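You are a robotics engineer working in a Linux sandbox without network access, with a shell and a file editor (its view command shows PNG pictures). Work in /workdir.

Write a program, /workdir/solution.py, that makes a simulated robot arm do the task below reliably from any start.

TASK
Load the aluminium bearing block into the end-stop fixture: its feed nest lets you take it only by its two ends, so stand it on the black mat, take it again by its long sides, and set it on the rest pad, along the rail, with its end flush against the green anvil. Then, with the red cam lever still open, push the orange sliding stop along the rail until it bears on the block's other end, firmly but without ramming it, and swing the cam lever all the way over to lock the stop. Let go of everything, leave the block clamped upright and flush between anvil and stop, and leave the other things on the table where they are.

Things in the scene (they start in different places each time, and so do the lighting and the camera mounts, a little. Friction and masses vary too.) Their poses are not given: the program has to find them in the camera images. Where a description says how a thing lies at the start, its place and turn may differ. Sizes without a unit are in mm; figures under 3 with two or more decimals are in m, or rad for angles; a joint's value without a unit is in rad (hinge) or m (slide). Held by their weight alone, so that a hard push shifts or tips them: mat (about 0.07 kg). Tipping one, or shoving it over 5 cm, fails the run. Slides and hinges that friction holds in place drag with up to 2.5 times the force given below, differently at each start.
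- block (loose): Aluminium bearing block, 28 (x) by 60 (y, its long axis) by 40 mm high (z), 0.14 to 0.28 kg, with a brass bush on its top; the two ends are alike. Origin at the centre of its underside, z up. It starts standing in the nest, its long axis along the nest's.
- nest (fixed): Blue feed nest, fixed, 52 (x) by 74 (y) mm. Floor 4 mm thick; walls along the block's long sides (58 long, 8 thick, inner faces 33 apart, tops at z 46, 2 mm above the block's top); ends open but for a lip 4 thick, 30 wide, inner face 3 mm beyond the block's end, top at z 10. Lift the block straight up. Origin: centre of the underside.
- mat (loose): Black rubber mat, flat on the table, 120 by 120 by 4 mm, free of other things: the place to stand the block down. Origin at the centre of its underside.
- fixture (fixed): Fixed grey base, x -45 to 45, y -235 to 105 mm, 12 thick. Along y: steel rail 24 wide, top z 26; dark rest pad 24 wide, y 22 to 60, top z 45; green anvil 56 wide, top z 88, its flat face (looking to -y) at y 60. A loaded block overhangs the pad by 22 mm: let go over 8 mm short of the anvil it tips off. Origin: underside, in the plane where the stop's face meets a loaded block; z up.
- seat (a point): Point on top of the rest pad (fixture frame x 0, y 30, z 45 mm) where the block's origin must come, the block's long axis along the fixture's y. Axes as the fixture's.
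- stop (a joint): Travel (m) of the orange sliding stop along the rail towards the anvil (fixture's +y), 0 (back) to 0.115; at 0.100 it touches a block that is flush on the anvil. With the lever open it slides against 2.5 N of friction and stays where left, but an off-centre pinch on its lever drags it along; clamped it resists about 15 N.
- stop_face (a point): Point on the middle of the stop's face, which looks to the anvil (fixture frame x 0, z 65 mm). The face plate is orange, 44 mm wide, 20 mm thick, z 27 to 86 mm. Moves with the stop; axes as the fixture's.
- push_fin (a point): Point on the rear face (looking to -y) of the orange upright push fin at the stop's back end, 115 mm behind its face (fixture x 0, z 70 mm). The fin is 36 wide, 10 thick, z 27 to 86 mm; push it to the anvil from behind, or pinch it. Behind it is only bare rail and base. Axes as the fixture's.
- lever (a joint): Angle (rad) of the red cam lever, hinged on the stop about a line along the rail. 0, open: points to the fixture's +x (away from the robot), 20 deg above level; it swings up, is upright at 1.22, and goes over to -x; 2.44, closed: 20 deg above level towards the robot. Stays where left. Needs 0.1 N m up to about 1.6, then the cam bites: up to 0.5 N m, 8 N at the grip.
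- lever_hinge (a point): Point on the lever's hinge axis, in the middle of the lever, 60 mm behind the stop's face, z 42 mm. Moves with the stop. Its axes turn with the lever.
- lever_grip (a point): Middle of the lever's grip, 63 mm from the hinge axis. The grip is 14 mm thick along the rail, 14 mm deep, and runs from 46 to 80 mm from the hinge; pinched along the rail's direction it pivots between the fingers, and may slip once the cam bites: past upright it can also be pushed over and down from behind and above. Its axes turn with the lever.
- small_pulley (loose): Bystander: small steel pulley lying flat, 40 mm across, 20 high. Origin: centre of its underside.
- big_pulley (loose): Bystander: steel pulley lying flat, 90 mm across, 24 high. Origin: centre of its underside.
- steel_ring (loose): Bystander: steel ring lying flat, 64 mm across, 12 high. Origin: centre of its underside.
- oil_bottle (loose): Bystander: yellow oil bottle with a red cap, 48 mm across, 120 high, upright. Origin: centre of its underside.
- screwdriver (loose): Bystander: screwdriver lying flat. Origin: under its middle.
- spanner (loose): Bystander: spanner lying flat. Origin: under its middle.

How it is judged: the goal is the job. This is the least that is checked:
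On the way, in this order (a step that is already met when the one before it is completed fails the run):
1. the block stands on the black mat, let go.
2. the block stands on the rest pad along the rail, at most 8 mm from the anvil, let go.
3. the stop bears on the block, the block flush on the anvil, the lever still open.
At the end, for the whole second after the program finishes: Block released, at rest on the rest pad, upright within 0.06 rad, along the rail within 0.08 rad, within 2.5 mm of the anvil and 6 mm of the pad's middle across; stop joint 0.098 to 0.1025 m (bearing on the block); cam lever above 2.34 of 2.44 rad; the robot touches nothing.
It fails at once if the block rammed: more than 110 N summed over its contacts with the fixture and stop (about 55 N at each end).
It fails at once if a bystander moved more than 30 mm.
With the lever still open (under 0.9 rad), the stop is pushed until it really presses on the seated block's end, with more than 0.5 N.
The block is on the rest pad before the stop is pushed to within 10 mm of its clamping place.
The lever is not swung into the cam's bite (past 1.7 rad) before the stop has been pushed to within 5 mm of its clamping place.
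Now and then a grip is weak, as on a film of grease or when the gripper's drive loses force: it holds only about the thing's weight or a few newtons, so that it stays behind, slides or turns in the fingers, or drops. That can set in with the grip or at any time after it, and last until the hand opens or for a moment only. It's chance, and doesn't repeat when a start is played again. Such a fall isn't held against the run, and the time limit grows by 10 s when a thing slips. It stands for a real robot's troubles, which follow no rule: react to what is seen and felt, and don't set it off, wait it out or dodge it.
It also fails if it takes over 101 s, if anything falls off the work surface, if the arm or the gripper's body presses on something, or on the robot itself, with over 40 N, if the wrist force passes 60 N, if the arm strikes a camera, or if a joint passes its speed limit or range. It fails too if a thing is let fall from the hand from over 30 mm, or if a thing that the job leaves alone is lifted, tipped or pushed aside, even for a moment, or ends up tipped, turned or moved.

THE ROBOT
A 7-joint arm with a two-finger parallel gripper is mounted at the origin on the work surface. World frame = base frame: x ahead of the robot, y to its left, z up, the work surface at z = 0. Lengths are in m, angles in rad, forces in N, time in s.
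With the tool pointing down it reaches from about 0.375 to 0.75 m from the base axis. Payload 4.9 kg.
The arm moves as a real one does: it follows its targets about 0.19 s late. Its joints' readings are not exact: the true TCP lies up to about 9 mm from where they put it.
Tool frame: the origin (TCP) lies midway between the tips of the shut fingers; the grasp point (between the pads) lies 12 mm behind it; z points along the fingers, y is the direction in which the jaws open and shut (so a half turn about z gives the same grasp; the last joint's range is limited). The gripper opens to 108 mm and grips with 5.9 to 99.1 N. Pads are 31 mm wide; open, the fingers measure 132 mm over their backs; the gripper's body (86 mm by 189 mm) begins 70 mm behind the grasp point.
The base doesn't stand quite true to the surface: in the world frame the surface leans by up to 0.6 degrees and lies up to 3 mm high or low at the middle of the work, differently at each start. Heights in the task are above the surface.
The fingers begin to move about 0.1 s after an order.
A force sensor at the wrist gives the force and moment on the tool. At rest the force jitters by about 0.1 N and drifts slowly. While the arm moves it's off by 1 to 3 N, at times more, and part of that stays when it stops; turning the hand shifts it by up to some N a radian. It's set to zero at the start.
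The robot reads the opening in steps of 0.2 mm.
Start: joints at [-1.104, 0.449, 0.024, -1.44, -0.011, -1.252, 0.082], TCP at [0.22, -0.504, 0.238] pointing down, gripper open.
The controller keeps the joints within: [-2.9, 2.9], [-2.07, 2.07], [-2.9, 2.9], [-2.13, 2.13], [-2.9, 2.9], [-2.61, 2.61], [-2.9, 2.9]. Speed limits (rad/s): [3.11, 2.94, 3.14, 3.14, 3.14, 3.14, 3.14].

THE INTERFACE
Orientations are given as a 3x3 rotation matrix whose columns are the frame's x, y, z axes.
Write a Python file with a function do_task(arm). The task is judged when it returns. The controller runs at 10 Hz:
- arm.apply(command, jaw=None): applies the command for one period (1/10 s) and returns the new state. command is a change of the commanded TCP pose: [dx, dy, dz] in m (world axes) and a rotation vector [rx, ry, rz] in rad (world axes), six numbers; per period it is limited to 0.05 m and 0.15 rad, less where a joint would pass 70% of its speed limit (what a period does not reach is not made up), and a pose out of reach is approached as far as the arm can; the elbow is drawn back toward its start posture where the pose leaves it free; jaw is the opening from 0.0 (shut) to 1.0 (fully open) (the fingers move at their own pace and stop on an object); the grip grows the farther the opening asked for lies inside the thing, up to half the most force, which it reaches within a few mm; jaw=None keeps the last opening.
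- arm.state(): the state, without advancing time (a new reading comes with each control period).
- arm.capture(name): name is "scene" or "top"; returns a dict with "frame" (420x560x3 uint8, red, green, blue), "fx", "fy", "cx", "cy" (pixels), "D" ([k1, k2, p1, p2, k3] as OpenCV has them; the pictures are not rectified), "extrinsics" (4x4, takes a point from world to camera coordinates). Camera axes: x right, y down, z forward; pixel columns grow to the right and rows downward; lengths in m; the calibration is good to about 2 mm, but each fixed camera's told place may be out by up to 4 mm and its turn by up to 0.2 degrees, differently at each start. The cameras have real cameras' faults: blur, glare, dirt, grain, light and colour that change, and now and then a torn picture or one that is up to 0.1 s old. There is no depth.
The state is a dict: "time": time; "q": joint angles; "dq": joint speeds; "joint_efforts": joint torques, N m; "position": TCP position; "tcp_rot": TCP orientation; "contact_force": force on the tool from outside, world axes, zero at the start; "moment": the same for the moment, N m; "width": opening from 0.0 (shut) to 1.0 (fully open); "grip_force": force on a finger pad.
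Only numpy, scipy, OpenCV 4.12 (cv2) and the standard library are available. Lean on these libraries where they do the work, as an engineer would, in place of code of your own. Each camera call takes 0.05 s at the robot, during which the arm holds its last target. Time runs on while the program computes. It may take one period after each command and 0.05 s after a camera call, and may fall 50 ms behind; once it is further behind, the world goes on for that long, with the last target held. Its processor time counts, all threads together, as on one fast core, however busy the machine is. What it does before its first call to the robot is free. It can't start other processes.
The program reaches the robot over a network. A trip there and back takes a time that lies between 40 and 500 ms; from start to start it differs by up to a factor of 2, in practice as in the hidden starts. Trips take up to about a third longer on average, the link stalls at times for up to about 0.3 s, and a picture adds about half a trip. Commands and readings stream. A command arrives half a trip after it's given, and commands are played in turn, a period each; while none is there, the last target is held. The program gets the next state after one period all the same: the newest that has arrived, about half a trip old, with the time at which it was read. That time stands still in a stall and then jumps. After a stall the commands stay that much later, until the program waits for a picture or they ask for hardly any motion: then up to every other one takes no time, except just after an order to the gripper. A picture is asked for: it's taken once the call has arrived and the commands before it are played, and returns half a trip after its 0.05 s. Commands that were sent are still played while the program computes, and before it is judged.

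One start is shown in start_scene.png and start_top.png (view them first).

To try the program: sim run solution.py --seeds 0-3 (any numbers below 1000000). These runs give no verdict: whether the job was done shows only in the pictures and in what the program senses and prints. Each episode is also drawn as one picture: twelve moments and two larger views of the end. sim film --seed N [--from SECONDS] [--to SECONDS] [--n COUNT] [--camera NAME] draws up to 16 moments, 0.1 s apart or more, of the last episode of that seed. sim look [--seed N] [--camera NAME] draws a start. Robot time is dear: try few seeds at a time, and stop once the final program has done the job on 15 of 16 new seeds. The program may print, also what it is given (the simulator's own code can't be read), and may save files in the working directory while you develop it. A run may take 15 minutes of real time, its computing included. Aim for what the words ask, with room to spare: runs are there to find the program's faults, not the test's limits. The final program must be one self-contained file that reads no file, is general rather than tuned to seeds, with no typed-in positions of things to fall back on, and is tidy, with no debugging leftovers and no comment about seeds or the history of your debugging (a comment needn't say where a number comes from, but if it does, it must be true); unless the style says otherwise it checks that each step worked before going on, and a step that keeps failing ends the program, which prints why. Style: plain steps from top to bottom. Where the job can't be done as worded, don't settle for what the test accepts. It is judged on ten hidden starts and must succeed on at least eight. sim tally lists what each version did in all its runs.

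View /workdir/start_scene.png

View /workdir/start_top.png

```bash
cd /workdir; ls -la; sim --help; sim run --help; sim look --help; sim film --help; nproc; python3 -V; python3 -c "import matplotlib, PIL"
```

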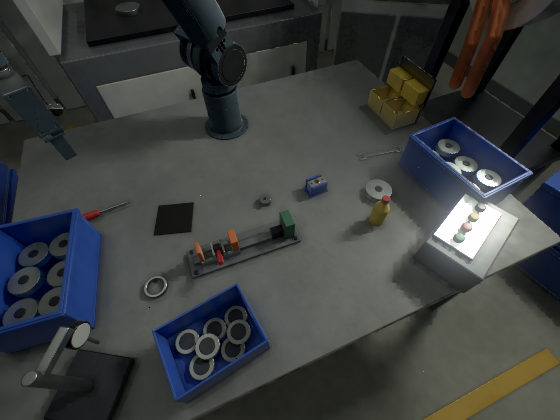

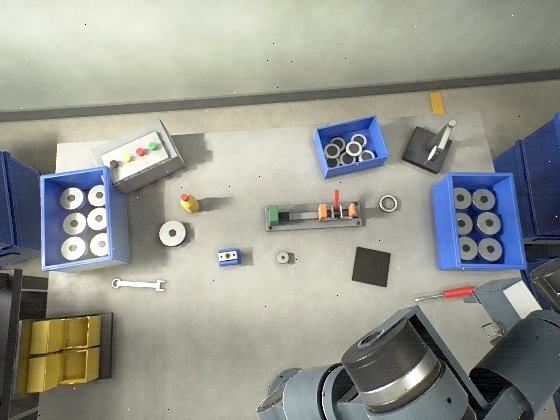

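```text
total 612
drwxr-xr-x  3 agent agent   4096 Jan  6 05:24 .
drwxr-xr-x 23 root  root    4096 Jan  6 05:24 ..
drwxr-xr-x  2 agent agent   4096 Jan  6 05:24 pics
-rw-r--r--  1 agent agent 248978 Jan  1  1970 start_scene.png
-rw-r--r--  1 agent agent 362900 Jan  1  1970 start_top.png
usage: sim [-h] {run,look,film,tally} ...

positional arguments:
  {run,look,film,tally}

options:
  -h, --help            show this help message and exit
usage: sim run [-h] [--seeds SEEDS] [--film] program

positional arguments:
  program

options:
  -h, --help     show this help message and exit
  --seeds SEEDS
  --film
usage: sim look [-h] [--seed SEED] [--camera CAMERA]

options:
  -h, --help       show this help message and exit
  --seed SEED
  --camera CAMERA
usage: sim film [-h] [--seed SEED] [--from START] [--to STOP] [--n N]
                [--camera CAMERA]

options:
  -h, --help       show this help message and exit
  --seed SEED
  --from START
  --to STOP
  --n N
  --camera CAMERA
4
Python 3.13.15
Traceback (most recent call last):
  File "<string>", line 1, in <module>
    import matplotlib, PIL
ModuleNotFoundError: No module named 'matplotlib'
```

```bash
cd /workdir; mkdir -p data; cat > grab.py <<'E'
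import numpy as np, pickle, time, os
def do_task(arm):
    s=arm.state(); print(s)
    out=[]
    for i in range(4):
        for n in ("top","scene"):
            c=arm.capture(n); out.append((n,c))
        print(arm.state()["time"])
    for n,c in out[:2]:
        print(n,{k:v for k,v in c.items() if k!="frame"}, np.linalg.inv(c["extrinsics"])[:3,3])
    k=len([f for f in os.listdir("data") if f.startswith("start")])
    pickle.dump(out,open("data/start%d.pkl"%k,"wb"))
E
sim run grab.py --seeds 0-1; ls data pics; sim look --seed 2; sim tally
```

```text
seed 0: ran (3.03 s)
  peaks (forces smoothed over 0.04 s; joint_speed as a share of its limit): {'wrist_N': 0.03, 'joint_speed': 0.0}
  printed:
    {'time': 0.0, 'q': array([-1.10380606,  0.44931469,  0.02436626, -1.44056695, -0.01105248,
           -1.25235246,  0.0816164 ]), 'dq': array([-1.52134833e-03, -8.11118976e-04, -1.38448015e-03, -5.30201277e-05,
            5.36604453e-04,  1.90890558e-03,  5.95729134e-05]), 'joint_efforts': array([-1.39349530e-01, -4.36957061e+01, -2.11919371e+00,  1.48553864e+01,
           -8.78173897e-01,  8.08916590e-03,  8.16594773e-03]), 'position': array([ 0.21959051, -0.50403952,  0.23831673]), 'tcp_rot': array([[ 3.99332168e-01, -9.16806301e-01, -1.62427676e-04],
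           [-9.16806172e-01, -3.99332199e-01,  4.88000244e-04],
           [-5.12264299e-04, -4.59594993e-05, -9.99999868e-01]]), 'contact_force': array([0., 0., 0.]), 'moment': array([-0.00208955, -0.0013516 , -0.00314301]), 'grip_force': 0.0, 'width': 0.9991257440476191}
    0.3667
    0.8083
    1.225
    1.6667
    top {'fx': 349.21250000000003, 'fy': 349.21250000000003, 'cx': 282.47499999999997, 'cy': 219.125, 'D': array([0.0277, 0.    , 0.    , 0.    , 0.    ]), 'extrinsics': array([[-0.0226869 , -0.999713  , -0.00769606,  0.01214618],
           [-0.97390475,  0.02383873, -0.22570167,  0.5672707 ],
           [ 0.22582036,  0.00237476, -0.97416607,  1.09067435],
           [ 0.        ,  0.        ,  0.        ,  1.        ]])} [ 0.30644672 -0.00397041  1.19062536]
    scene {'fx': 287.7, 'fy': 287.7, 'cx': 279.5, 'cy': 209.5, 'D': array([-0.0076,  0.0103,  0.    ,  0.    ,  0.    ]), 'extrinsics': array([[ 0.33535339,  0.94205743,  0.00811839, -0.19880606],
           [ 0.79646549, -0.27890201, -0.5365225 , -0.39872687],
           [-0.50317077,  0.18639066, -0.84384697,  1.22993285],
           [ 0.        ,  0.        ,  0.        ,  1.        ]])} [ 1.00310874 -0.15316699  0.82556315]
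seed 1: ran (2.79 s)
  peaks (forces smoothed over 0.04 s; joint_speed as a share of its limit): {'wrist_N': 0.02, 'joint_speed': 0.0}
  printed:
    {'time': 0.0, 'q': array([-1.1038038 ,  0.44932394,  0.02434686, -1.44025237, -0.0110513 ,
           -1.2523256 ,  0.08159539]), 'dq': array([-0.00118062, -0.00014562,  0.00139321,  0.00167588,  0.00087187,
            0.00128748,  0.00055213]), 'joint_efforts': array([ 2.77794046e-01, -4.37698712e+01, -1.94841850e+00,  1.65353362e+01,
           -8.37999573e-01,  7.45881434e-03,  8.24707718e-03]), 'position': array([ 0.21965448, -0.50417995,  0.23842158]), 'tcp_rot': array([[ 3.99334148e-01, -9.16805453e-01, -1.26827285e-05],
           [-9.16805435e-01, -3.99334143e-01,  1.91623099e-04],
           [-1.80745748e-04, -6.48940524e-05, -9.99999982e-01]]), 'contact_force': array([0., 0., 0.]), 'moment': array([ 0.00310155, -0.00709621,  0.00209949]), 'grip_force': 0.0, 'width': 0.9991257440476191}
    0.325
    0.7
    1.0667
    1.45
    top {'fx': 349.21250000000003, 'fy': 349.21250000000003, 'cx': 282.47499999999997, 'cy': 219.125, 'D': array([0.0277, 0.    , 0.    , 0.    , 0.    ]), 'extrinsics': array([[-0.03862913, -0.99922344, -0.00776631,  0.03418305],
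           [-0.97353346,  0.03938573, -0.22512523,  0.56575495],
           [ 0.22525629, -0.00113563, -0.97429888,  1.11364668],
           [ 0.        ,  0.        ,  0.        ,  1.        ]])} [0.30124592 0.01313852 1.21265591]
    scene {'fx': 287.7, 'fy': 287.7, 'cx': 279.5, 'cy': 209.5, 'D': array([-0.0076,  0.0103,  0.    ,  0.    ,  0.    ]), 'extrinsics': array([[ 0.38730681,  0.92194842,  0.00213051, -0.2365298 ],
           [ 0.75843189, -0.31729859, -0.56930016, -0.37492569],
           [-0.52418937,  0.22210967, -0.82212699,  1.21220601],
           [ 0.        ,  0.        ,  0.        ,  1.        ]])} [ 1.01139071 -0.1701378   0.78364596]
2 run
data:
start0.pkl
start1.pkl

pics:
picture: /workdir/pics/look_1.png
version 1, grab.py: 2 runs, on seeds 0-1; peak wrist force 0 N, highest fall 0 mm, largest shift of a thing to be left alone 0 mm
The program as it stands hasn't run.
```

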